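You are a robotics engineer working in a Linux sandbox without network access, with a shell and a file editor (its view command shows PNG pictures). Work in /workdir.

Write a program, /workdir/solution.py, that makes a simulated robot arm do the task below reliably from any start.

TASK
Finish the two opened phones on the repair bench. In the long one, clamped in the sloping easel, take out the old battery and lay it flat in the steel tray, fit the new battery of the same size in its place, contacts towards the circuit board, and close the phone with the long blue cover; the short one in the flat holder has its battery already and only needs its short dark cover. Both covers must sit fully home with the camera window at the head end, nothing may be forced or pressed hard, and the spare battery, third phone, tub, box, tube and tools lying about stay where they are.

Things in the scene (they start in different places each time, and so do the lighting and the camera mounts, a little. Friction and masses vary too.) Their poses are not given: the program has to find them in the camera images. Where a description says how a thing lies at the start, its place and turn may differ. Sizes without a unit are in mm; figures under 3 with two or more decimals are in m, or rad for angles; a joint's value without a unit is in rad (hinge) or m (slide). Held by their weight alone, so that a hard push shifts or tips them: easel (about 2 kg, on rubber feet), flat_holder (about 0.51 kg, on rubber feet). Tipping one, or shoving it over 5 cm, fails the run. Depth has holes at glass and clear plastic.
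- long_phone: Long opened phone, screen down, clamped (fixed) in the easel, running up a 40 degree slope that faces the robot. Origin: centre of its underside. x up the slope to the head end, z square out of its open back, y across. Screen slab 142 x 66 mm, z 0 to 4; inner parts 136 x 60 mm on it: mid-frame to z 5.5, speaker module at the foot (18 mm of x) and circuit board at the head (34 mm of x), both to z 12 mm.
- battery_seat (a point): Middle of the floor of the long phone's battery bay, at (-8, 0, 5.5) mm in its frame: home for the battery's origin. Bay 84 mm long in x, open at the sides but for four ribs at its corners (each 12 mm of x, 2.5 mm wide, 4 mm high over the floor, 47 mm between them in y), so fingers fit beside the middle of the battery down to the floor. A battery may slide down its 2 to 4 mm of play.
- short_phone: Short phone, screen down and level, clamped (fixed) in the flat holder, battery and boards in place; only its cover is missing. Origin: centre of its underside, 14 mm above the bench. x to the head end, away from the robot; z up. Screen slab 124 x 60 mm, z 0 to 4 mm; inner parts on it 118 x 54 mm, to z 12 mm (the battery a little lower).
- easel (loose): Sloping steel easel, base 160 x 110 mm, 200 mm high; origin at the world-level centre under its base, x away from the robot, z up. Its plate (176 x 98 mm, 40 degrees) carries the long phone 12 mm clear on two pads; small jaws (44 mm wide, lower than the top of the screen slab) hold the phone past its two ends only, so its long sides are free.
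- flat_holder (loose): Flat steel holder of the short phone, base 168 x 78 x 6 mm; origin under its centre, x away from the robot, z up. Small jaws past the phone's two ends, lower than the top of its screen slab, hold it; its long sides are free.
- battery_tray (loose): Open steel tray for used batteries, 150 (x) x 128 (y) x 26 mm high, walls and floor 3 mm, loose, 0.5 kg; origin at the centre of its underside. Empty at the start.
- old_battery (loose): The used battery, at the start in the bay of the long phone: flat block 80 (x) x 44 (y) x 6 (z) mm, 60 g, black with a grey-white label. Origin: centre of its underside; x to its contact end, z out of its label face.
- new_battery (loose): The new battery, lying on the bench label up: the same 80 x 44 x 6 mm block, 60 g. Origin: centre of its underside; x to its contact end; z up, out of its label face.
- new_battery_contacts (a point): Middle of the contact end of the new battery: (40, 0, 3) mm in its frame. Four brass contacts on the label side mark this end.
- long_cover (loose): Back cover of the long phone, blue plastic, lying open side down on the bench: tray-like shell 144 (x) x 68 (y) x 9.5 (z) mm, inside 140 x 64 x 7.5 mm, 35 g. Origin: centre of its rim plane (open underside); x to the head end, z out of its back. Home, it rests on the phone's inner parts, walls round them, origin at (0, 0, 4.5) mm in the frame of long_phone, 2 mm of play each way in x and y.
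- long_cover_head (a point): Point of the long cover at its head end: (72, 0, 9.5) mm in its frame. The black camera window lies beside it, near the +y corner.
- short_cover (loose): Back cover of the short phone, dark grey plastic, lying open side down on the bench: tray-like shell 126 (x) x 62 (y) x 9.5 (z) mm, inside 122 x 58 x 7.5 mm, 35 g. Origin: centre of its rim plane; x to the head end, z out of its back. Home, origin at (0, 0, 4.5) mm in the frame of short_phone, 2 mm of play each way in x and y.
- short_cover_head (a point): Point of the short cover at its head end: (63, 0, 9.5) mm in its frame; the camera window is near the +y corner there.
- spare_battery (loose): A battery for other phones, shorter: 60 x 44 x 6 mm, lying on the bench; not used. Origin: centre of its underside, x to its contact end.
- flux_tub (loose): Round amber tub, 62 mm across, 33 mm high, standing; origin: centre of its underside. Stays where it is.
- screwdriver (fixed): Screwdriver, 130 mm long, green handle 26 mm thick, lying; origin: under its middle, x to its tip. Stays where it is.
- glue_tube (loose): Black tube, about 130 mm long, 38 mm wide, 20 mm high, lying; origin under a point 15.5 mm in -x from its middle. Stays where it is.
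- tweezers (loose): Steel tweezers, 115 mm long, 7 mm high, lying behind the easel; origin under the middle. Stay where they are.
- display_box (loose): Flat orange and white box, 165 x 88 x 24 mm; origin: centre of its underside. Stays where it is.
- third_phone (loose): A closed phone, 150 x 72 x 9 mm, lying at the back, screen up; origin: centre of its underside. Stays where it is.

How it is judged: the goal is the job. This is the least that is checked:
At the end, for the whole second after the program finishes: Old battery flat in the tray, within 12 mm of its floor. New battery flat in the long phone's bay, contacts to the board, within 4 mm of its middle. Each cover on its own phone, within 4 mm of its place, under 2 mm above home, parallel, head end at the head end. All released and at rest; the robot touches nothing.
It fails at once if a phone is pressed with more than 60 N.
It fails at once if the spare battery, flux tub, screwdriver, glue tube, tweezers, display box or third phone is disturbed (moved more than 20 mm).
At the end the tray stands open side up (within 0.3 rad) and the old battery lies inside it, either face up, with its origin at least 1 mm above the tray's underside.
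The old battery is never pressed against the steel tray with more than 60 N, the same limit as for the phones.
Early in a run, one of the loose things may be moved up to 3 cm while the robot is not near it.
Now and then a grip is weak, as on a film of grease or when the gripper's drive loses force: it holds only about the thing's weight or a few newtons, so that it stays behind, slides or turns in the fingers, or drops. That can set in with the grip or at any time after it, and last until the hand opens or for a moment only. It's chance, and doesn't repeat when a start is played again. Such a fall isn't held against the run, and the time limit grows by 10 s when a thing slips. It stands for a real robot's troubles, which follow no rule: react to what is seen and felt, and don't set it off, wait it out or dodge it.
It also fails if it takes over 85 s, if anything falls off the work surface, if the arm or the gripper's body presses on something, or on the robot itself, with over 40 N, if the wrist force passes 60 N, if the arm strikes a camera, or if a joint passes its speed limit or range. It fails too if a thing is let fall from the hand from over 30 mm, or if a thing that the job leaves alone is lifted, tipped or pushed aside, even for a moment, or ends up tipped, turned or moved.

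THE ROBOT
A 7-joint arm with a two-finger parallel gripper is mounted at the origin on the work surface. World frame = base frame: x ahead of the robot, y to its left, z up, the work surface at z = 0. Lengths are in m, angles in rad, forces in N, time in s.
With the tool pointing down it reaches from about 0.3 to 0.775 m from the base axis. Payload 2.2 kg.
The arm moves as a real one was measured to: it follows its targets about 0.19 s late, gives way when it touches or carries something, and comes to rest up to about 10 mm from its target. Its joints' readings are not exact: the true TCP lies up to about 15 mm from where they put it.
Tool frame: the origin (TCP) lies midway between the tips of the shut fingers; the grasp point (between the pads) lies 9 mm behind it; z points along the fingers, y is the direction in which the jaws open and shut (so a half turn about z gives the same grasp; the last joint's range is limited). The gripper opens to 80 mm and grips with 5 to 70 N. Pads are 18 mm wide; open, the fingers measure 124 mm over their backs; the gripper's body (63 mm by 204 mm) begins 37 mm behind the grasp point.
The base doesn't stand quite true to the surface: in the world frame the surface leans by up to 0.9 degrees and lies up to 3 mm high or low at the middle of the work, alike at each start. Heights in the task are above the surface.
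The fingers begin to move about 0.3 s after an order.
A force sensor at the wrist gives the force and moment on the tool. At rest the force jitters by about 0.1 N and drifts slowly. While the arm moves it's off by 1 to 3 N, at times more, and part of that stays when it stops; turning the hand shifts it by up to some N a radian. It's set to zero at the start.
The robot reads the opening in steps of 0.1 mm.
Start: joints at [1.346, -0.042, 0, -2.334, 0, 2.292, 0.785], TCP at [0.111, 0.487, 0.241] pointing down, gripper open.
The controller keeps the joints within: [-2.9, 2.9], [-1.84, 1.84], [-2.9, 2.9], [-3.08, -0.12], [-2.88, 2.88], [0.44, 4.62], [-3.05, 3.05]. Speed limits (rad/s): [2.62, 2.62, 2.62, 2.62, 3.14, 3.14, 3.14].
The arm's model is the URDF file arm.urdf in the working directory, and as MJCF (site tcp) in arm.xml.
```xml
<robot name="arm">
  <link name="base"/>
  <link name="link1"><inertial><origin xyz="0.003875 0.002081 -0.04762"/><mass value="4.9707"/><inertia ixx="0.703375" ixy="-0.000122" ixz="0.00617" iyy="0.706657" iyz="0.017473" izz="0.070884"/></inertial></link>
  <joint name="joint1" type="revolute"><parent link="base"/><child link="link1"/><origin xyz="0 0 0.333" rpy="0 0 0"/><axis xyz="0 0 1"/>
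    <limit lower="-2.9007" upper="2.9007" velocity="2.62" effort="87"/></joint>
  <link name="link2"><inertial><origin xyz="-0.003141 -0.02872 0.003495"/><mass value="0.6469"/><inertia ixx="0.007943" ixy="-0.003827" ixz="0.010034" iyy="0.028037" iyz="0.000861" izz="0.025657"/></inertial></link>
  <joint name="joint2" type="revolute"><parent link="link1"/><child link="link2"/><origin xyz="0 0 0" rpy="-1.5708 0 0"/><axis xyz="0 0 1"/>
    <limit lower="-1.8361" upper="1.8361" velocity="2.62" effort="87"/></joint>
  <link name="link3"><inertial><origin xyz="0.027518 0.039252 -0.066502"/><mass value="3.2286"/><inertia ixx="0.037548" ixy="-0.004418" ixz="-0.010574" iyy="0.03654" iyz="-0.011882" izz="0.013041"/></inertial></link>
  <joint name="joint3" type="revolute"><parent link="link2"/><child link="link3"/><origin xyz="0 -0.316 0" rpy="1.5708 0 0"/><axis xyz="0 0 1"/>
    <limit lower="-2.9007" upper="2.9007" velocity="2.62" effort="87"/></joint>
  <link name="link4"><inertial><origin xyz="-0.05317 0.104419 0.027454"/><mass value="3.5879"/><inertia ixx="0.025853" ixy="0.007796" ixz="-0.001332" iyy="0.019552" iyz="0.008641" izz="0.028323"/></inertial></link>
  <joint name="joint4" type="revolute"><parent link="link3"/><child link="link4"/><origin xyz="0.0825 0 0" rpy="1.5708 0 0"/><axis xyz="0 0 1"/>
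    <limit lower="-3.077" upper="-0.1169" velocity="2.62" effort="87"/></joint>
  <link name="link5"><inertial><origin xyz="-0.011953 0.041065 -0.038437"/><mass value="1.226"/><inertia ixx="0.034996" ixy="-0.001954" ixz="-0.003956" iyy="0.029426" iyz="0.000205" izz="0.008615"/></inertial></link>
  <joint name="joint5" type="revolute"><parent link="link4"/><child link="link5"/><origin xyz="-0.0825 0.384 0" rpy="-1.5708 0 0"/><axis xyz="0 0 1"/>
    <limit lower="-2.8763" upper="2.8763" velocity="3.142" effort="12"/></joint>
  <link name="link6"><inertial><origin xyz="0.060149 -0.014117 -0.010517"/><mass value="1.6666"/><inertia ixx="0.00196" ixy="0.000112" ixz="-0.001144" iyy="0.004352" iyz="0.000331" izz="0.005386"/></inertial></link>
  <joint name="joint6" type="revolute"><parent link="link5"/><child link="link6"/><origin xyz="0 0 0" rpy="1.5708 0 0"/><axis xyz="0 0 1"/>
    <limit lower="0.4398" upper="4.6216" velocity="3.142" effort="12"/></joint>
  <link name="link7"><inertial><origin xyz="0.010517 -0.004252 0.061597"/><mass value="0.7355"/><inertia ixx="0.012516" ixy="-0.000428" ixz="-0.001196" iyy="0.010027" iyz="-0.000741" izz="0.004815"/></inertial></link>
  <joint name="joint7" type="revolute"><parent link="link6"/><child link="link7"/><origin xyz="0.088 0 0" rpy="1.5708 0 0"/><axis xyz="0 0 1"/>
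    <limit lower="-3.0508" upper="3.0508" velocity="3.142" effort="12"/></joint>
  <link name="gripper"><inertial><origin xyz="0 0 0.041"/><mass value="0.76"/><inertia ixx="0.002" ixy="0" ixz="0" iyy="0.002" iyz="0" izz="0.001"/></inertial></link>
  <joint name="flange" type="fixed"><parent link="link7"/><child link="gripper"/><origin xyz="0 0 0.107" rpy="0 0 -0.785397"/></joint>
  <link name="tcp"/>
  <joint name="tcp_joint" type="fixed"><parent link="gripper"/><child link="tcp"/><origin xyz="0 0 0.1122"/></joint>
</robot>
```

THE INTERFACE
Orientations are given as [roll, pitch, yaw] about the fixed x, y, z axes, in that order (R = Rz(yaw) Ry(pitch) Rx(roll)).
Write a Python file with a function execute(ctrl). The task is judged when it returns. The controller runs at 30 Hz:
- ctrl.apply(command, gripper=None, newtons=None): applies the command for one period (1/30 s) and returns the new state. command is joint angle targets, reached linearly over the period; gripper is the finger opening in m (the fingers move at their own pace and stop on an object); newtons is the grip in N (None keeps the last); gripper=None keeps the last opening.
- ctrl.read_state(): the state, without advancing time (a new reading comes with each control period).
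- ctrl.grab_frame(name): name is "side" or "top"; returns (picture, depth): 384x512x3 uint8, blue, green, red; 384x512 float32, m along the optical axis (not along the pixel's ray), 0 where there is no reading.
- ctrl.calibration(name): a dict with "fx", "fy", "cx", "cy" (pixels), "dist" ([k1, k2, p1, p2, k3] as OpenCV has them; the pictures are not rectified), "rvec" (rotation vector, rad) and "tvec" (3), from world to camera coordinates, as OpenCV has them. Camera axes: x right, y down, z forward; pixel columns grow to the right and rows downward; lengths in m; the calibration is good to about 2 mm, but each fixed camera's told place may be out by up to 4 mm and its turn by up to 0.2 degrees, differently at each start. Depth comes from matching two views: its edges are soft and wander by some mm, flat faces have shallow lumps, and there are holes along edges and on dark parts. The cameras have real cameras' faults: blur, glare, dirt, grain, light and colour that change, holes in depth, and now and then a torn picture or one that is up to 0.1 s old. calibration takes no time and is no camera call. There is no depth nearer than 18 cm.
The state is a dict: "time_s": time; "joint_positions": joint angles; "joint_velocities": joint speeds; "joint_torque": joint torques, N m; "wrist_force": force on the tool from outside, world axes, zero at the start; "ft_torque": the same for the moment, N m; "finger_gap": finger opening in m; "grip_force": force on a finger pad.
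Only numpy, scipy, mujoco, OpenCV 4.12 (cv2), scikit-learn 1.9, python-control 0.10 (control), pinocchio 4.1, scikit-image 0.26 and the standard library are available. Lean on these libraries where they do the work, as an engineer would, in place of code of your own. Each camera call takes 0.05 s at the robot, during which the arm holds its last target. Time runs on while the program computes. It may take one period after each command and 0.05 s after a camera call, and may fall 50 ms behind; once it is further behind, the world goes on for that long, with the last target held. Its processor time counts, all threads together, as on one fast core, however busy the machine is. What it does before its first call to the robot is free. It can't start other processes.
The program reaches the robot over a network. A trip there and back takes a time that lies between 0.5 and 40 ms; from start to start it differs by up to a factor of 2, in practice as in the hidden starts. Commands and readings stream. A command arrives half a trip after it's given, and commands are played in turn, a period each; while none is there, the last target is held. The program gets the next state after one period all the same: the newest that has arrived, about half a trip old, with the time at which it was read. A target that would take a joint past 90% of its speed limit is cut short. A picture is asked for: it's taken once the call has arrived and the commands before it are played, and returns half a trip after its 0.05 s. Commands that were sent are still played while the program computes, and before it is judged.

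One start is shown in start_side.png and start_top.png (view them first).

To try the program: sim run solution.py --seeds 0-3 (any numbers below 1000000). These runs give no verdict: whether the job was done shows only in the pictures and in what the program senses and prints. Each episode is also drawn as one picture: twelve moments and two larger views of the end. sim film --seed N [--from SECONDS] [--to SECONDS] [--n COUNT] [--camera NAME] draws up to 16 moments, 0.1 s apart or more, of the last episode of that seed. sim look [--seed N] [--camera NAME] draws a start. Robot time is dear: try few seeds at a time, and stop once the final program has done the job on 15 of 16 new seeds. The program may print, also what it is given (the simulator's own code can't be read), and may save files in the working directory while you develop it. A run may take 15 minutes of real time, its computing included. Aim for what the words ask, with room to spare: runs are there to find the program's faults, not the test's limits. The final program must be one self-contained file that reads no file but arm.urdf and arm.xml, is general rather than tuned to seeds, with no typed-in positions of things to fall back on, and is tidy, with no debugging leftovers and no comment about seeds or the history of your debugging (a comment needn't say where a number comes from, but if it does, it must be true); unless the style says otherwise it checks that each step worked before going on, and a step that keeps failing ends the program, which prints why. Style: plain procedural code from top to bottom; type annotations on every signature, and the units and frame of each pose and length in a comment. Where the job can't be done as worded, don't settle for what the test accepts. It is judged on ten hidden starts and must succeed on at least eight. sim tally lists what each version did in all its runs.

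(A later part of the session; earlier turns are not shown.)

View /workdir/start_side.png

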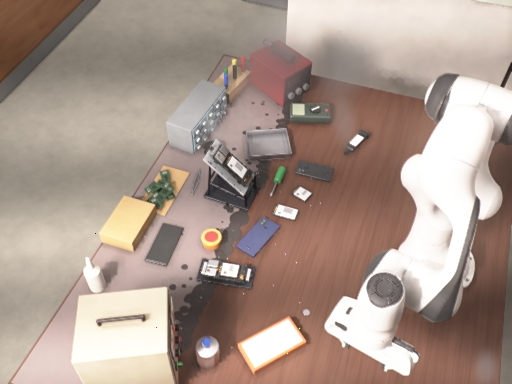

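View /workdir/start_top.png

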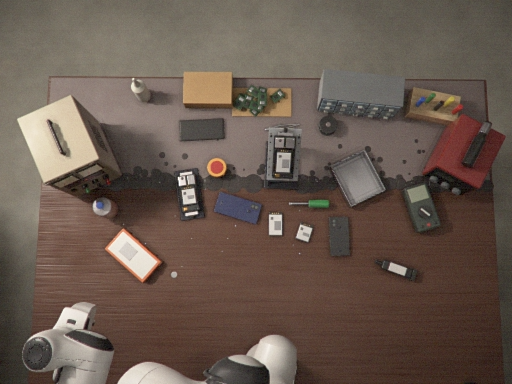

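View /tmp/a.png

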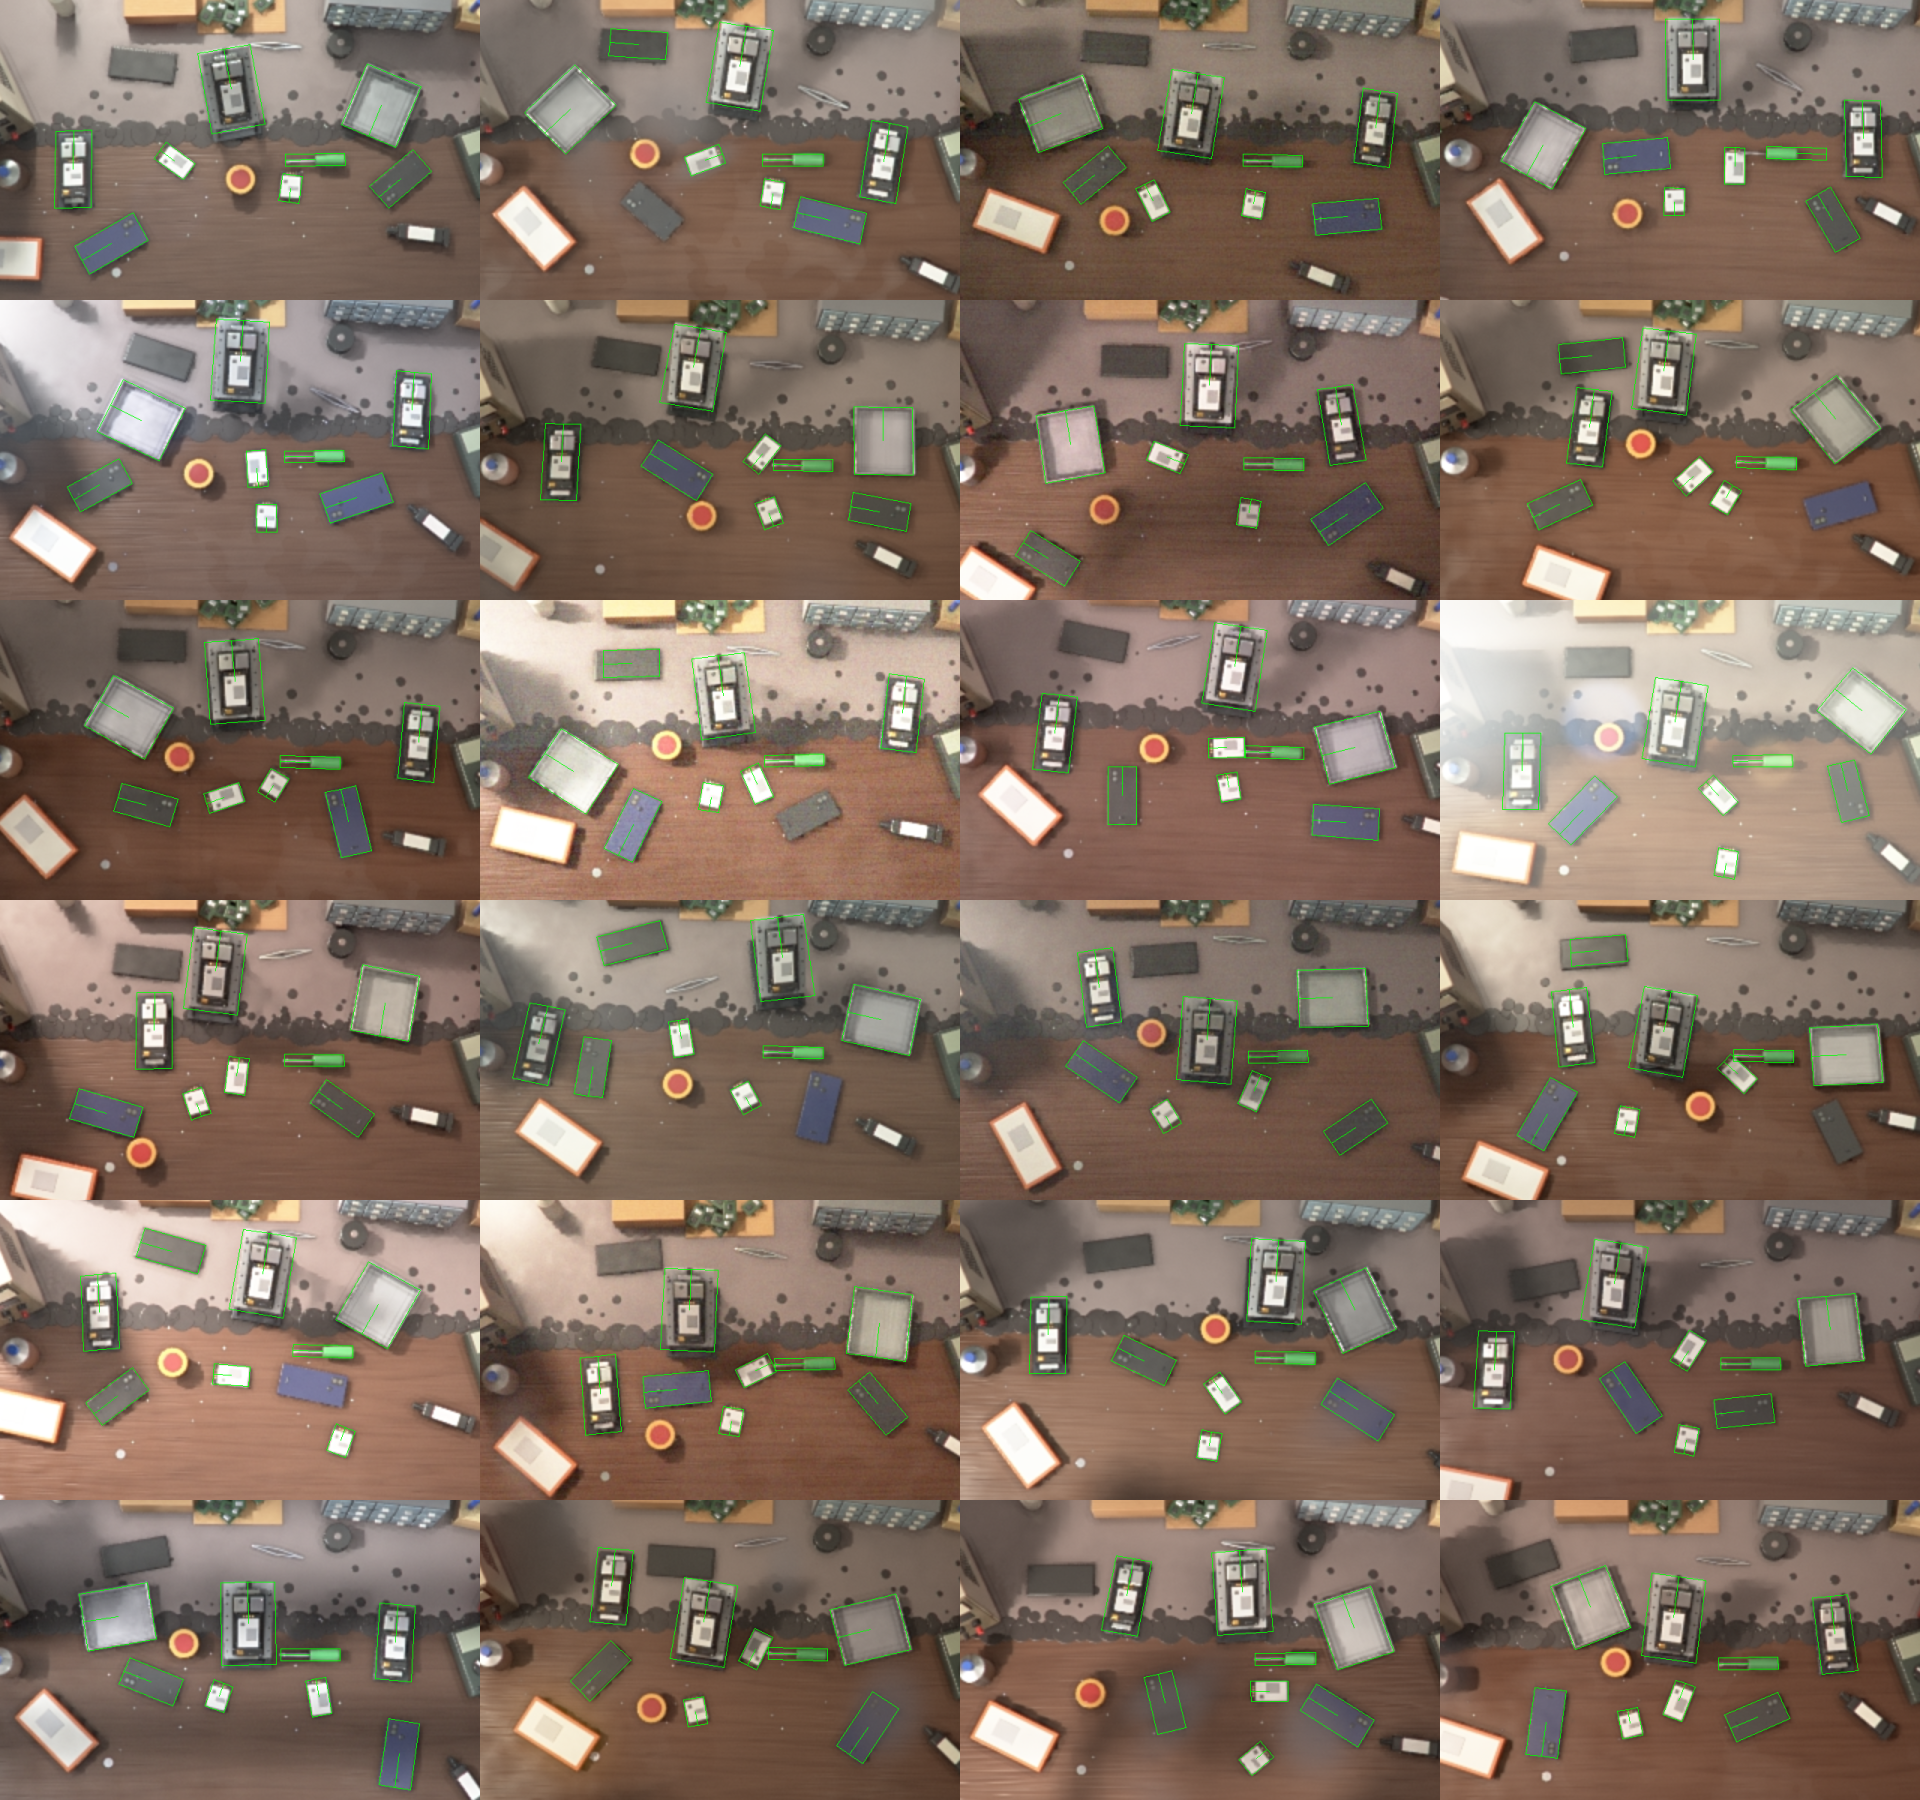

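```bash
cd /workdir/dev; cat > t2.py <<'E'
from off import *
import matplotlib; matplotlib.use('Agg'); import matplotlib.pyplot as plt
PP=pickle.load(open('/workdir/data/p2.pkl','rb')); E={}; W={}; hz=[]; pics=[]
sp=np.array([.003,.003,1e-5,1e-5,1e-5,.03])
for k,d in enumerate(recs()):
    if k in(1,7,9,13,15): continue
    c=Fake(d); V=[S.take_view(c,S.open_camera(c,n),4) for n in('top','side')]; S.level_cameras(V); P=PP[k][0]
    L=[(sh,S.fit_edges(V[:1],sh.edges,P[sh.name],sp)[0]) for sh in(S.EASEL,S.HOLDER,S.LONG_COVER,S.SHORT_COVER,S.BATTERY)]
    S.align_side_camera(V[1],L); S.align_side_camera(V[1],L[1:])
    hz.append(S.twist_between(L[0][1],S.fit_edges(V,S.EASEL.edges,L[0][1],sp+[0,0,.004,.01,.01,0])[0]))
    S.align_side_camera(V[1],L)
    for sh,T in L:
        T2,I,f=S.fit_edges(V[1:],sh.edges,T,sp); E.setdefault(sh.name,[]).append(np.r_[S.twist_between(T,T2)[[0,1,5]]*[1e3,1e3,57.3],f])
        if 'cover' in sh.name:
            x,y=np.mgrid[80:-80.1:-1,40:-40.1:-1]*1e-3; pts=S.transform(T,np.dstack([x,y,x*0+.0095])); im=sum(S.sample(v.image,S.project(v.camera,pts)[0]) for v in V)/2
            g=im.mean(2)
            if g[15:40,12:28].std()<g[::-1,::-1][15:40,12:28].std(): im=im[::-1,::-1]
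            W.setdefault(sh.name,[]).append(im)
        if sh is S.EASEL: W.setdefault('bat',[]).append(S.twist_between(T@S.BATTERY_SEAT,S.fit_edges(V,S.BATTERY.edges,T@S.BATTERY_SEAT,sp)[0])[[0,1,5]]*[1e3,1e3,57.3])
    if k in (0,4,11): pics+=[np.hstack([draw(v,[(sh.edges,T)],T[:3,3]+[0,0,sh.size[2]*1e-3],38,5) for sh,T in L]) for v in V]
for n,e in E.items(): print(n,np.mean(e,0),np.std(e,0),np.abs(e).max(0))
print(np.mean(hz,0)*1e3,np.std(hz,0)*1e3); print(np.array(W['bat']).T)
f,ax=plt.subplots(1,2,figsize=(10,10))
for a,n in zip(ax,('long cover','short cover')): a.imshow((np.mean(W[n],0)[...,::-1]/160).clip(0,1),extent=[40,-40,-80,80]); a.grid(alpha=.3)
plt.savefig('/tmp/b.png'); cv2.imwrite('/tmp/a.png',np.vstack(pics))
E
python t2.py
```

View /tmp/a.png

View /tmp/b.png

```text
easel [-0.322 -0.03  -0.552  0.611] [0.357 0.722 0.508 0.076] [1.671 2.713 1.196 0.74 ]
flat holder [0.047 0.474 0.623 0.76 ] [0.185 0.781 0.326 0.123] [0.499 2.7   1.748 0.917]
long cover [-0.374 -0.251  0.004  0.972] [0.744 0.321 0.196 0.059] [2.143 0.937 0.356 1.   ]
short cover [-0.058 -0.342  0.085  0.942] [0.863 0.828 0.52  0.064] [2.303 2.125 1.076 1.   ]
battery [ 0.183  0.293 -0.055  0.876] [0.491 0.868 0.377 0.147] [1.012 1.662 0.927 1.   ]
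[-2.744 -0.198  1.428 -1.416 15.038 -5.541] [0.559 0.735 1.09  5.525 4.61  4.296]
[[-4.316 -2.226 -2.311 -2.339 -2.099 -1.739 -2.207 -2.031 -2.254 -2.46  -2.546 -1.847 -2.323 -1.746 -2.165 -2.512 -2.191 -2.635 -2.09 ]
 [-1.154 -0.724 -0.654  0.422 -0.538 -0.726 -0.83  -0.992 -0.756 -0.78  -1.133 -0.471 -0.733 -1.498 -0.355 -0.974 -0.417 -1.497 -0.376]
 [ 0.351 -0.304 -0.267  0.144 -0.051 -0.31   0.149 -0.059 -0.181  0.037  0.163  0.218  0.255 -0.036 -0.149 -0.269  0.181  0.394 -0.169]]
```

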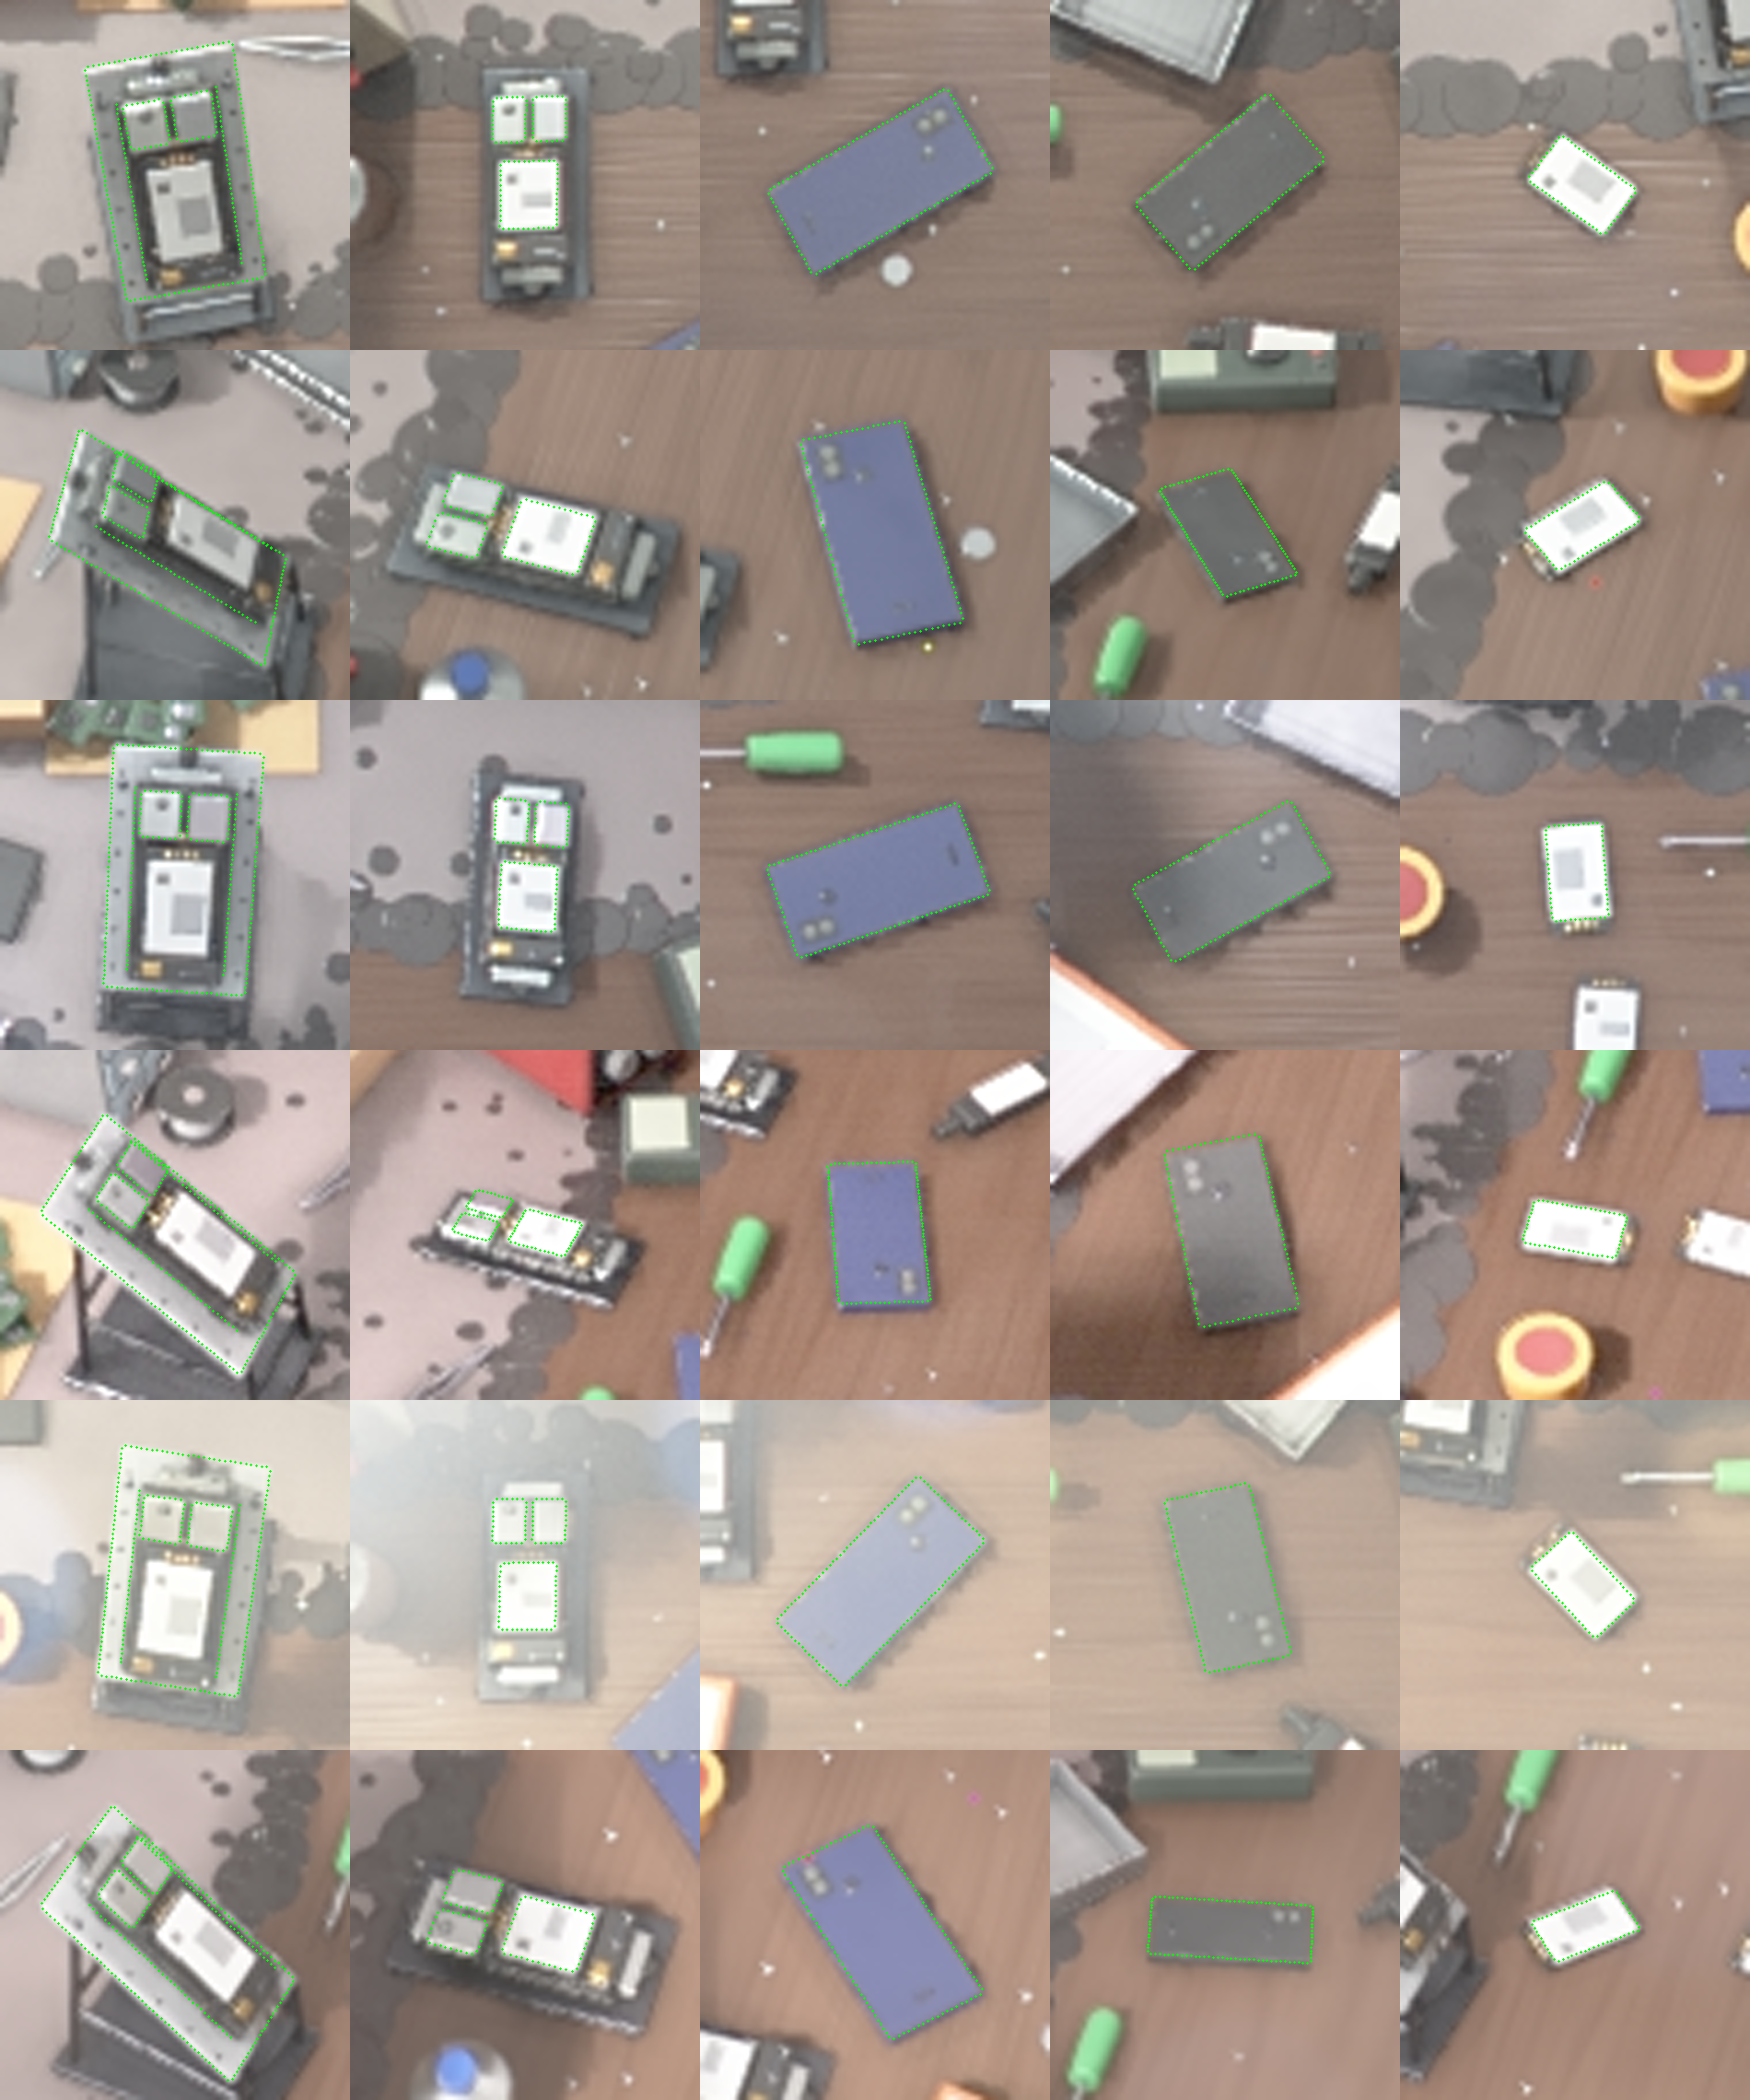

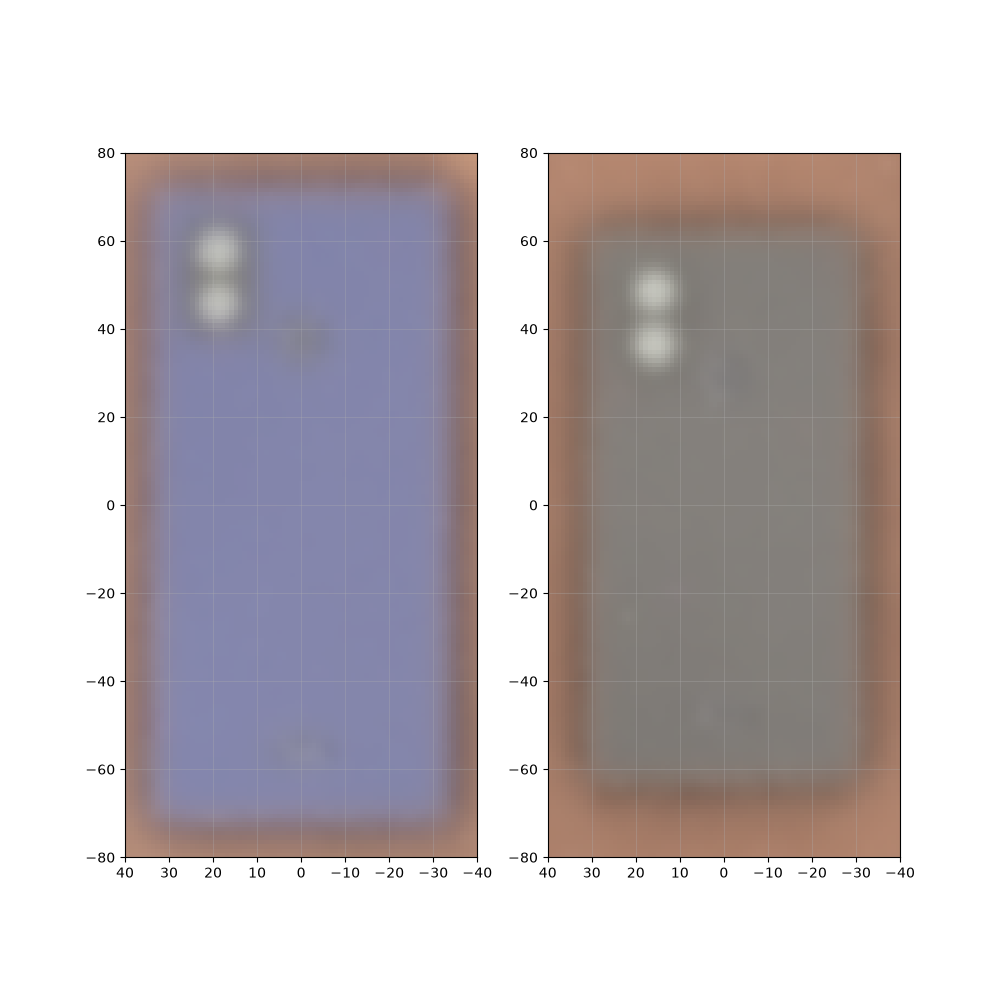

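```bash
cd /workdir; python - <<'E'
import re
s=open('src/b_shapes.py').read()
s=s.replace("outline(-36, 12, -20, 20, 11.5, 1)])))","outline(-36.7, 12.7, -20.7, 20.7, 11.5, 1)])))").replace("outline(-38, 30, -20, 20, 6, 1))","outline(-38.7, 30.7, -20.7, 20.7, 6, 1))")
open('src/b_shapes.py','w').write(s)
s=open('src/c_vision.py').read()
s=s.replace("""    seen, _, found = fit_edges([side], edges, middle, np.array([0.005, 0.005, 0.004, 0.003, 0.003, 0.004]))
""","""    rough = fit_edges([side], edges, middle, np.array([0.008, 0.008, HELD, HELD, HELD, 0.004]))[0]
    seen, _, found = fit_edges([side], edges, rough, np.array([0.003, 0.003, 0.003, 0.003, 0.003, 0.003]))
""").replace("PROFILE_STEP = ","HELD = 1e-5           # spread of a part of a twist that a fit is to leave alone\nPROFILE_STEP = ")
open('src/c_vision.py','w').write(s)
E
cd dev; cat > t3.py <<'E'
from off import *
PP=pickle.load(open('/workdir/data/p2.pkl','rb')); E={}; o=S.outline; e=S.edge
sp=np.array([.003,.003,1e-5,1e-5,1e-5,.03]); U=[1e3,1e3,57.3]
subs={'h':{'label':o(-36.7,12.7,-20.7,20.7,11.5,1),'shield':np.vstack([o(26,58,2.5,26,12,1),o(26,58,-26,-2.5,12,1)]),'shieldout':o(25.5,58.5,-26.5,26.5,12,1),'base':o(-84,84,-39,39,-8,0,6),'jaws':np.vstack([o(62,72,-21,21,3.5,1),o(-72,-62,-21,21,3.5,1)])},
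'e':{'shield':np.vstack([o(35,67,2.5,29,12,1),o(35,67,-29,-2.5,12,1)]),'plate':o(-88,88,-49,49,-12,0),'slab':o(-71,71,-33,33,4,-1,4),'label':o(-48.7,20.7,-20.7,20.7,11.5,1)}}
for k,d in enumerate(recs()):
    c=Fake(d); V=[S.take_view(c,S.open_camera(c,n),4) for n in('top','side')]; S.level_cameras(V); P=PP[k][0]
    for key,T in(('h',P['flat holder']@S.SHORT_PHONE),('e',P['easel']@S.LONG_PHONE)):
        for n,ed in subs[key].items():
            T2,_,f=S.fit_edges(V[:1],ed,T,sp); E.setdefault(key+' '+n,[]).append(np.r_[S.twist_between(T,T2)[[0,1,5]]*U,f,np.sign(T[1,3])*S.twist_between(T,T2)[5]*57.3])
    if k in(1,7,9,13,15): continue
    L=[(sh,S.fit_edges(V[:1],sh.edges,P[sh.name],sp)[0]) for sh in(S.HOLDER,S.LONG_COVER,S.SHORT_COVER,S.BATTERY)]
    S.align_side_camera(V[1],L)
    T=S.fit_edges(V[:1],S.BATTERY.edges,P['easel']@S.BATTERY_SEAT,sp)[0]
    T2=S.fit_edges(V,S.BATTERY.edges,T,sp+[0,0,.003,0,0,0])[0]; E.setdefault('height',[]).append((T2-T)[:3,3]*1e3)
    for sh,T in L:
        T2,I,f=S.fit_edges(V[1:],sh.edges,T,sp); E.setdefault(sh.name,[]).append(np.r_[S.twist_between(T,T2)[[0,1,5]]*U,f])
for n,e in E.items(): print(n.ljust(12),np.median(e,0),np.std(e,0),np.abs(e).max(0))
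E
python t3.py
```

```text
h label      [ 0.009 -0.031 -0.056  1.     0.08 ] [0.169 0.316 0.191 0.014 0.19 ] [0.549 0.928 0.424 1.    0.424]
h shield     [ 0.158 -0.107  0.066  0.883  0.113] [0.237 0.176 0.236 0.053 0.181] [0.553 0.368 0.505 1.    0.505]
h shieldout  [ 0.512 -0.082  0.146  0.75   0.211] [0.368 0.254 0.283 0.072 0.22 ] [1.011 0.426 0.569 0.938 0.569]
h base       [-1.175 -0.796 -0.338  0.664 -0.08 ] [0.681 1.097 0.67  0.112 0.765] [2.097 4.05  2.509 0.871 2.509]
h jaws       [-0.814 -0.048 -0.021  0.893  0.205] [0.221 0.312 0.365 0.059 0.294] [1.139 0.574 0.825 1.    0.825]
e shield     [ 0.551  0.065 -0.047  1.     0.014] [0.42  0.177 0.13  0.043 0.141] [1.609 0.426 0.344 1.    0.344]
e plate      [-1.074  0.16  -0.033  0.782  0.037] [1.114 0.419 0.203 0.099 0.198] [5.246 1.078 0.512 0.929 0.512]
e slab       [-1.624 -0.129 -0.116  0.948 -0.106] [0.411 0.19  0.163 0.064 0.167] [2.808 0.673 0.391 1.    0.391]
e label      [-0.352  0.231 -0.082  1.    -0.072] [0.508 0.278 0.167 0.011 0.174] [1.808 0.761 0.367 1.    0.367]
height       [-1.028 -0.094  4.046] [0.403 0.183 0.975] [2.22  0.536 5.639]
flat holder  [0.078 0.226 0.736 0.855] [0.178 0.494 0.3   0.122] [0.457 1.868 1.669 0.955]
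long cover   [-0.382 -0.013  0.045  1.   ] [1.041 0.382 0.186 0.056] [4.193 1.282 0.485 1.   ]
short cover  [-0.065  0.166 -0.068  0.972] [1.162 0.824 0.495 0.064] [3.978 1.85  0.985 1.   ]
battery      [ 0.05   0.198 -0.072  1.   ] [0.526 0.393 0.326 0.054] [1.07  0.842 0.739 1.   ]
```

```bash
cd /workdir; sed -i 's/shift(z=0.1312)/shift(z=0.135)/; s/0, 0, 131 + 0.84/0, 0, 140 + 0.84/' src/b_shapes.py; cat > src/d_arm.py <<'E'
# ---------------------------------------------------------------------------------------------- arm
# The hand frame has its origin at the TCP, y along the jaws and z from the fingertips to the wrist.

PERIOD = 1 / 30
TOOL_TO_HAND = np.diag([1.0, -1.0, -1.0, 1.0])
JOINT_LOW = np.array([-2.9, -1.84, -2.9, -3.08, -2.88, 0.44, -3.05]) + 0.07
JOINT_HIGH = np.array([2.9, 1.84, 2.9, -0.12, 2.88, 4.62, 3.05]) - 0.07
CRUISE = np.array([1.3, 1.2, 1.3, 1.3, 1.7, 1.7, 2.1])   # rad/s
BLEND = np.hanning(17)[1:-1] / np.hanning(17).sum()      # rounds the corners of a path

# The arm's own controller, fitted to logged moves: springs and dampers at the joints (N m/rad,
# N m s/rad) and at the flange (N/m and N m/rad, and their rates), and dry friction (N m).
JOINT_SPRING = np.diag([40.0, 30, 50, 25, 35, 25, 10])
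JOINT_DAMPER = np.diag([5.8, 7.4, 6.2, 5.8, 3.9, 1.95, 1.25])
FLANGE_SPRING = np.diag([410.0] * 3 + [15.0] * 3)
FLANGE_DAMPER = np.diag([37.0] * 3 + [2.0] * 3)
FRICTION = np.array([0.75, 1.05, 0.63, 0.77, 0.9, 0.8, 0.34])
FLANGE_TO_TCP = 0.1122   # m
LAG = 5                  # periods from a setpoint until the readings show it

# Doubt about the joints' zeros (rad) and about the base's place (m) and turn (rad) as the camera sees it.
ERROR_SPREAD = np.r_[[0.007] * 7, [0.004] * 3, [0.003] * 3]


@dataclass
class Arm:
    ctrl: Any
    model: mujoco.MjModel
    data: mujoco.MjData
    state: dict
    world: Array         # the world frame in the bench frame
    setpoints: list      # the last joint setpoints (rad), newest first
    forces: list         # the last wrist forces (N, world axes), newest first
    force_zero: Array = field(default_factory=lambda: np.zeros(3))
    integral: Array = field(default_factory=lambda: np.zeros(7))   # N m
    error: Array = field(default_factory=lambda: np.zeros(13))     # in the order of ERROR_SPREAD
    doubt: Array = field(default_factory=lambda: np.diag(ERROR_SPREAD ** 2))
    held_width: float = 0.0   # m; 0 while the hand is empty


def kinematics(arm: Arm, joints: Array) -> tuple[Array, Array]:
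    """The hand's pose at these joint readings, corrected as far as known, and its Jacobian (world axes)."""
    arm.data.qpos[:] = joints + arm.error[:7]
    mujoco.mj_kinematics(arm.model, arm.data)
    mujoco.mj_comPos(arm.model, arm.data)
    jacobian = np.zeros((6, 7))
    mujoco.mj_jacSite(arm.model, arm.data, jacobian[:3], jacobian[3:], 0)
    tool = np.eye(4)
    tool[:3, :3], tool[:3, 3] = arm.data.site_xmat[0].reshape(3, 3), arm.data.site_xpos[0] - WORK_MIDDLE
    return arm.world @ shift(*WORK_MIDDLE) @ from_twist(arm.error[7:]) @ tool @ TOOL_TO_HAND, jacobian


def hand_pose(arm: Arm) -> Array:
    """Where the hand is now."""
    return kinematics(arm, arm.state["joint_positions"])[0]


def aimed_pose(arm: Arm) -> Array:
    """Where the hand was last told to be."""
    return kinematics(arm, arm.setpoints[0])[0]


def joint_step(arm: Arm, goal: Array, joints: Array) -> tuple[Array, float]:
    """One Newton step (rad) towards a hand pose, and how far (m and rad) the pose still is."""
    pose, jacobian = kinematics(arm, joints)
    miss = np.r_[goal[:3, 3] - pose[:3, 3], cv2.Rodrigues(goal[:3, :3] @ pose[:3, :3].T)[0][:, 0]]
    jacobian[:, 2] = 0
    return jacobian.T @ np.linalg.solve(jacobian @ jacobian.T + 1e-6 * np.eye(6), miss), float(np.linalg.norm(miss))


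def solve_joints(arm: Arm, goal: Array) -> Array | None:
    """Joint readings (rad) for a hand pose, with the elbow up and joint 3 at zero; None if out of range."""
    bearing = np.arctan2(goal[1, 3], goal[0, 3])
    joints = np.array([bearing, 0.3, 0, -2.1, 0, 2.4, np.pi / 4 + bearing - np.arctan2(-goal[0, 1], goal[1, 1])])
    for _ in range(25):
        change, miss = joint_step(arm, goal, joints)
        if miss < 1e-5:
            joints[6] = (joints[6] + np.pi) % (2 * np.pi) - np.pi
            return joints if ((joints > JOINT_LOW) & (joints < JOINT_HIGH)).all() else None
        joints = joints + change * min(1, 0.5 / np.abs(change).max())
    return None


def learn(arm: Arm, twist: Array, information: Array) -> None:
    """Kalman update of the arm's errors: the hand is this twist (m, rad, hand frame) from where it was thought."""
    pose, jacobian = kinematics(arm, arm.state["joint_positions"])
    base = np.eye(6)
    base[:3, 3:] = np.cross(np.eye(3), pose[:3, 3] - WORK_MIDDLE).T
    effect = np.kron(np.eye(2), pose[:3, :3].T) @ np.c_[jacobian, base]
    arm.doubt = np.linalg.inv(np.linalg.inv(arm.doubt) + effect.T @ information @ effect)
    arm.error = arm.error + arm.doubt @ effect.T @ information @ twist


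def learn_height(arm: Arm, miss: float) -> None:
    """The hand is found by touch to be miss (m) further along its own z than it was thought."""
    learn(arm, np.array([0, 0, miss, 0, 0, 0]), np.diag([0, 0, 0.0008 ** -2, 0, 0, 0]))


def servo(arm: Arm, setpoint: Array, opening: float | None = None, grip: float | None = None) -> None:
    """One control period towards a joint setpoint (rad), making up for the arm's lag and friction."""
    past = arm.setpoints = [setpoint] + arm.setpoints[:LAG + 1]
    pose, jacobian = kinematics(arm, setpoint)
    jacobian[:3] += np.cross(jacobian[3:].T, FLANGE_TO_TCP * pose[:3, 2]).T
    spring = JOINT_SPRING + jacobian.T @ FLANGE_SPRING @ jacobian
    damper = JOINT_DAMPER + jacobian.T @ FLANGE_DAMPER @ jacobian
    inertia = np.zeros(7)
    mujoco.mj_crb(arm.model, arm.data)
    mujoco.mj_mulM(arm.model, arm.data, inertia, (past[0] - 2 * past[1] + past[2]) / PERIOD ** 2)
    speed = (past[0] - past[2]) / (2 * PERIOD)
    behind = (past[LAG - 1] + past[LAG]) / 2 - arm.state["joint_positions"]
    behind = behind + 0.09 * ((past[LAG - 1] - past[LAG]) / PERIOD - arm.state["joint_velocities"])
    growth = 2.5 * PERIOD * spring @ np.clip(behind, -0.004, 0.004)
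    arm.integral = np.clip(arm.integral + growth, -0.6 * FRICTION, 0.6 * FRICTION)
    torque = inertia + damper @ speed + 0.82 * FRICTION * np.tanh((speed + 6 * behind) / 0.004) + arm.integral
    arm.state = arm.ctrl.apply(past[1] + 0.7 * behind + np.linalg.solve(spring, torque), opening, grip)
    arm.forces = [arm.state["wrist_force"]] + arm.forces[:4]


def wait(arm: Arm, seconds: float) -> None:
    """Hold the setpoint."""
    for _ in range(round(seconds / PERIOD)):
        servo(arm, arm.setpoints[0])


def stay_put(arm: Arm) -> None:
    """Make the place where the arm is its setpoint."""
    arm.setpoints = [arm.state["joint_positions"].copy()] * (LAG + 2)


def tare(arm: Arm) -> None:
    """Take the last wrist forces as no contact."""
    arm.force_zero = np.mean(arm.forces, 0)


def contact_force(arm: Arm) -> Array:
    """Force (N, world axes) on the hand since it was tared."""
    return arm.forces[0] - arm.force_zero


def glide(arm: Arm, goal: Array, speed: float, limit: float, facing: Array | None = None) -> bool:
    """Move the hand straight to a pose at speed (m/s); stop and return True if the force passes limit (N).

    If facing (a unit vector, bench frame) is given, only the force along it counts, unless the whole
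    force grows far larger.
    """
    start = aimed_pose(arm)
    twist = twist_between(start, goal)
    length = max(np.linalg.norm(twist[:3]), 0.04 * np.linalg.norm(twist[3:]))
    count = int(length / speed / PERIOD) + 1
    shares = np.convolve(np.full(count, 1 / count), np.array([1, 2, 3, 2, 1]) / 9).cumsum()
    for share in np.r_[shares, np.ones(LAG - 1)]:
        joints = arm.setpoints[0]
        for _ in range(2):
            joints = joints + joint_step(arm, start @ from_twist(share * twist), joints)[0]
        servo(arm, np.clip(joints, JOINT_LOW - 0.03, JOINT_HIGH + 0.03))
        force = contact_force(arm)
        size = np.linalg.norm(force)
        if (size if facing is None else max(force @ facing, size - 8)) > limit:
            stay_put(arm)
            return True
    return False


def timed_path(arm: Arm, stations: list[Array], speeds: list[float]) -> Array:
    """Joint setpoints (rad), one a period, from the present one through the stations (joint readings).

    speeds limits the hand's speed (m/s) on the way to each station.
    """
    path = [arm.setpoints[0]] * len(BLEND)
    for station, speed in zip(stations, speeds):
        start = path[-1]
        distance = np.linalg.norm(kinematics(arm, station)[0][:3, 3] - kinematics(arm, start)[0][:3, 3])
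        count = int(max((np.abs(station - start) / CRUISE).max(), distance / speed) / PERIOD) + 1
        path += list(np.linspace(start, station, count + 1)[1:])
    path = np.array(path + [path[-1]] * (len(BLEND) - 1))
    return np.stack([np.convolve(column, BLEND, "valid") for column in path.T], 1)


def open_arm(ctrl: Any, model: mujoco.MjModel) -> Arm:
    """The arm at rest, with nothing known yet of its errors."""
    state = ctrl.read_state()
    return Arm(ctrl, model, mujoco.MjData(model), state, np.eye(4),
               [state["joint_positions"].copy()] * (LAG + 2), [state["wrist_force"]])


E
cat > src/z_main.py <<'E'
def execute(ctrl):
    import pickle
    model=mujoco.MjModel.from_xml_path('arm.xml'); cams=[open_camera(ctrl,n) for n in('top','side')]
    arm=open_arm(ctrl,model); V=[take_view(ctrl,c,4) for c in cams]; arm.world=level_cameras(V); H=height_map(V[0])
    r=np.linalg.norm(MAP_XY,axis=2); al=(r>.25)&(r<.8)
    sp=np.array([.004,.004,1e-5,1e-5,1e-5,.04]); L=[]
    for sh in (HOLDER,BATTERY,LONG_COVER):
        T,_=match(V[:1],H,sh,al&((MAP_XY[...,0]<.56)|(sh is HOLDER))); L.append((sh,fit_edges(V[:1],sh.edges,T,sp)[0]))
    align_side_camera(V[1],L)
    free=cv2.dilate(np.nan_to_num(cv2.blur(H,(3,3)),nan=1),np.ones((31,31)))<.006
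    free&=cv2.dilate(np.nan_to_num(H,nan=0),np.ones((85,85)))<.04
    free&=(r>.32)&(MAP_XY[...,0]<.5)&(MAP_XY[...,0]>.25)
    shots=[];touch=[];log=[]
    ap=ctrl.apply
    def go(T,g=None):
        for q in timed_path(arm,[solve_joints(arm,T)],[.7]): servo(arm,q,g); log.append((np.array(arm.setpoints[LAG-1]+arm.setpoints[LAG])/2,arm.state))
        for i in range(10): wait(arm,PERIOD); log.append((arm.setpoints[0],arm.state))
    def shot(): shots.append((arm.state['joint_positions'],arm.state['finger_gap'],[take_view(ctrl,c,3) for c in cams]))
    for x,y,z,yaw,ty in ((.42,.3,.13,0,.25),(.5,0,.27,0,None),(.38,0,.13,0,-.05),(.45,-.3,.12,0,-.25)):
        go(shift(x,y,z)@turn(z=yaw)@turn(y=-SLOPE),.06); shot()
        if ty is not None and free.any():
            c=MAP_XY[free]; p=c[np.argmin(np.linalg.norm(c-[.42,ty],axis=1))]
            go(shift(*p,.1)@turn(z=ty*3),0.0); shot(); glide(arm,shift(*p,.018)@turn(z=ty*3),.12,20); tare(arm)
            hit=glide(arm,shift(*p,-.02)@turn(z=ty*3),.02,3); touch.append(arm.state['joint_positions']); print(hit,hand_pose(arm)[:3,3].round(4),contact_force(arm).round(1))
            glide(arm,shift(*p,.11)@turn(z=ty*3),.2,40)
    for s in shots:
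        for v in s[2]: v.image=v.image.astype(np.float16)
    pickle.dump(([(q,g,[(vars(v.camera)|{'rays':0},v.image,v.depth,v.nearest) for v in vs]) for q,g,vs in shots],touch,log,arm.world),open('/workdir/data/hand_%08.5f.pkl'%abs(ctrl.calibration('top')['tvec'][0]*10),'wb'))
E
cat src/*.py > dev/exp2.py; sim run dev/exp2.py --seeds 1-4
```

```text
seed 1: stopped at 0.57 s: the program stopped with an error, or used up its computing time (0.57 s)
  peaks (forces smoothed over 0.04 s; joint_speed as a share of its limit): {'wrist_N': 0.03, 'joint_speed': 0.0}
  printed:
    Traceback (most recent call last):
      File "/workdir/dev/exp2.py", line 621, in execute
        go(shift(x,y,z)@turn(z=yaw)@turn(y=-SLOPE),.06); shot()
        ~~^^^^^^^^^^^^^^^^^^^^^^^^^^^^^^^^^^^^^^^^^^^^^
      File "/workdir/dev/exp2.py", line 617, in go
        for q in timed_path(arm,[solve_joints(arm,T)],[.7]): servo(arm,q,g); log.append((np.array(arm.setpoints[LAG-1]+arm.setpoints[LAG])/2,arm.state))
                 ~~~~~~~~~~^^^^^^^^^^^^^^^^^^^^^^^^^^^^^^^^
      File "/workdir/dev/exp2.py", line 588, in timed_path
        distance = np.linalg.norm(kinematics(arm, station)[0][:3, 3] - kinematics(arm, start)[0][:3, 3])
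                                  ~~~~~~~~~~^^^^^^^^^^^^^^
      File "/workdir/dev/exp2.py", line 459, in kinematics
        arm.data.qpos[:] = joints + arm.error[:7]
                           ~~~~~~~^~~~~~~~~~~~~~~
    TypeError: unsupported operand type(s) for +: 'NoneType' and 'float'
seed 2: stopped at 0.62 s: the program stopped with an error, or used up its computing time (0.62 s, 0.05 s of it while the program computed)
  peaks (forces smoothed over 0.04 s; joint_speed as a share of its limit): {'wrist_N': 0.03, 'joint_speed': 0.0}
  printed:
    Traceback (most recent call last):
      File "/workdir/dev/exp2.py", line 621, in execute
        go(shift(x,y,z)@turn(z=yaw)@turn(y=-SLOPE),.06); shot()
        ~~^^^^^^^^^^^^^^^^^^^^^^^^^^^^^^^^^^^^^^^^^^^^^
      File "/workdir/dev/exp2.py", line 617, in go
        for q in timed_path(arm,[solve_joints(arm,T)],[.7]): servo(arm,q,g); log.append((np.array(arm.setpoints[LAG-1]+arm.setpoints[LAG])/2,arm.state))
                 ~~~~~~~~~~^^^^^^^^^^^^^^^^^^^^^^^^^^^^^^^^
      File "/workdir/dev/exp2.py", line 588, in timed_path
        distance = np.linalg.norm(kinematics(arm, station)[0][:3, 3] - kinematics(arm, start)[0][:3, 3])
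                                  ~~~~~~~~~~^^^^^^^^^^^^^^
      File "/workdir/dev/exp2.py", line 459, in kinematics
        arm.data.qpos[:] = joints + arm.error[:7]
                           ~~~~~~~^~~~~~~~~~~~~~~
    TypeError: unsupported operand type(s) for +: 'NoneType' and 'float'
seed 3: stopped at 0.55 s: the program stopped with an error, or used up its computing time (0.55 s)
  peaks (forces smoothed over 0.04 s; joint_speed as a share of its limit): {'wrist_N': 0.03, 'joint_speed': 0.0}
  printed:
    Traceback (most recent call last):
      File "/workdir/dev/exp2.py", line 621, in execute
        go(shift(x,y,z)@turn(z=yaw)@turn(y=-SLOPE),.06); shot()
        ~~^^^^^^^^^^^^^^^^^^^^^^^^^^^^^^^^^^^^^^^^^^^^^
      File "/workdir/dev/exp2.py", line 617, in go
        for q in timed_path(arm,[solve_joints(arm,T)],[.7]): servo(arm,q,g); log.append((np.array(arm.setpoints[LAG-1]+arm.setpoints[LAG])/2,arm.state))
                 ~~~~~~~~~~^^^^^^^^^^^^^^^^^^^^^^^^^^^^^^^^
      File "/workdir/dev/exp2.py", line 588, in timed_path
        distance = np.linalg.norm(kinematics(arm, station)[0][:3, 3] - kinematics(arm, start)[0][:3, 3])
                                  ~~~~~~~~~~^^^^^^^^^^^^^^
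      File "/workdir/dev/exp2.py", line 459, in kinematics
        arm.data.qpos[:] = joints + arm.error[:7]
                           ~~~~~~~^~~~~~~~~~~~~~~
    TypeError: unsupported operand type(s) for +: 'NoneType' and 'float'
seed 4: stopped at 0.62 s: the program stopped with an error, or used up its computing time (0.62 s)
  peaks (forces smoothed over 0.04 s; joint_speed as a share of its limit): {'wrist_N': 0.03, 'joint_speed': 0.0}
  printed:
    Traceback (most recent call last):
      File "/workdir/dev/exp2.py", line 621, in execute
        go(shift(x,y,z)@turn(z=yaw)@turn(y=-SLOPE),.06); shot()
        ~~^^^^^^^^^^^^^^^^^^^^^^^^^^^^^^^^^^^^^^^^^^^^^
      File "/workdir/dev/exp2.py", line 617, in go
        for q in timed_path(arm,[solve_joints(arm,T)],[.7]): servo(arm,q,g); log.append((np.array(arm.setpoints[LAG-1]+arm.setpoints[LAG])/2,arm.state))
                 ~~~~~~~~~~^^^^^^^^^^^^^^^^^^^^^^^^^^^^^^^^
      File "/workdir/dev/exp2.py", line 588, in timed_path
        distance = np.linalg.norm(kinematics(arm, station)[0][:3, 3] - kinematics(arm, start)[0][:3, 3])
                                  ~~~~~~~~~~^^^^^^^^^^^^^^
      File "/workdir/dev/exp2.py", line 459, in kinematics
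        arm.data.qpos[:] = joints + arm.error[:7]
                           ~~~~~~~^~~~~~~~~~~~~~~
    TypeError: unsupported operand type(s) for +: 'NoneType' and 'float'
4 run
```

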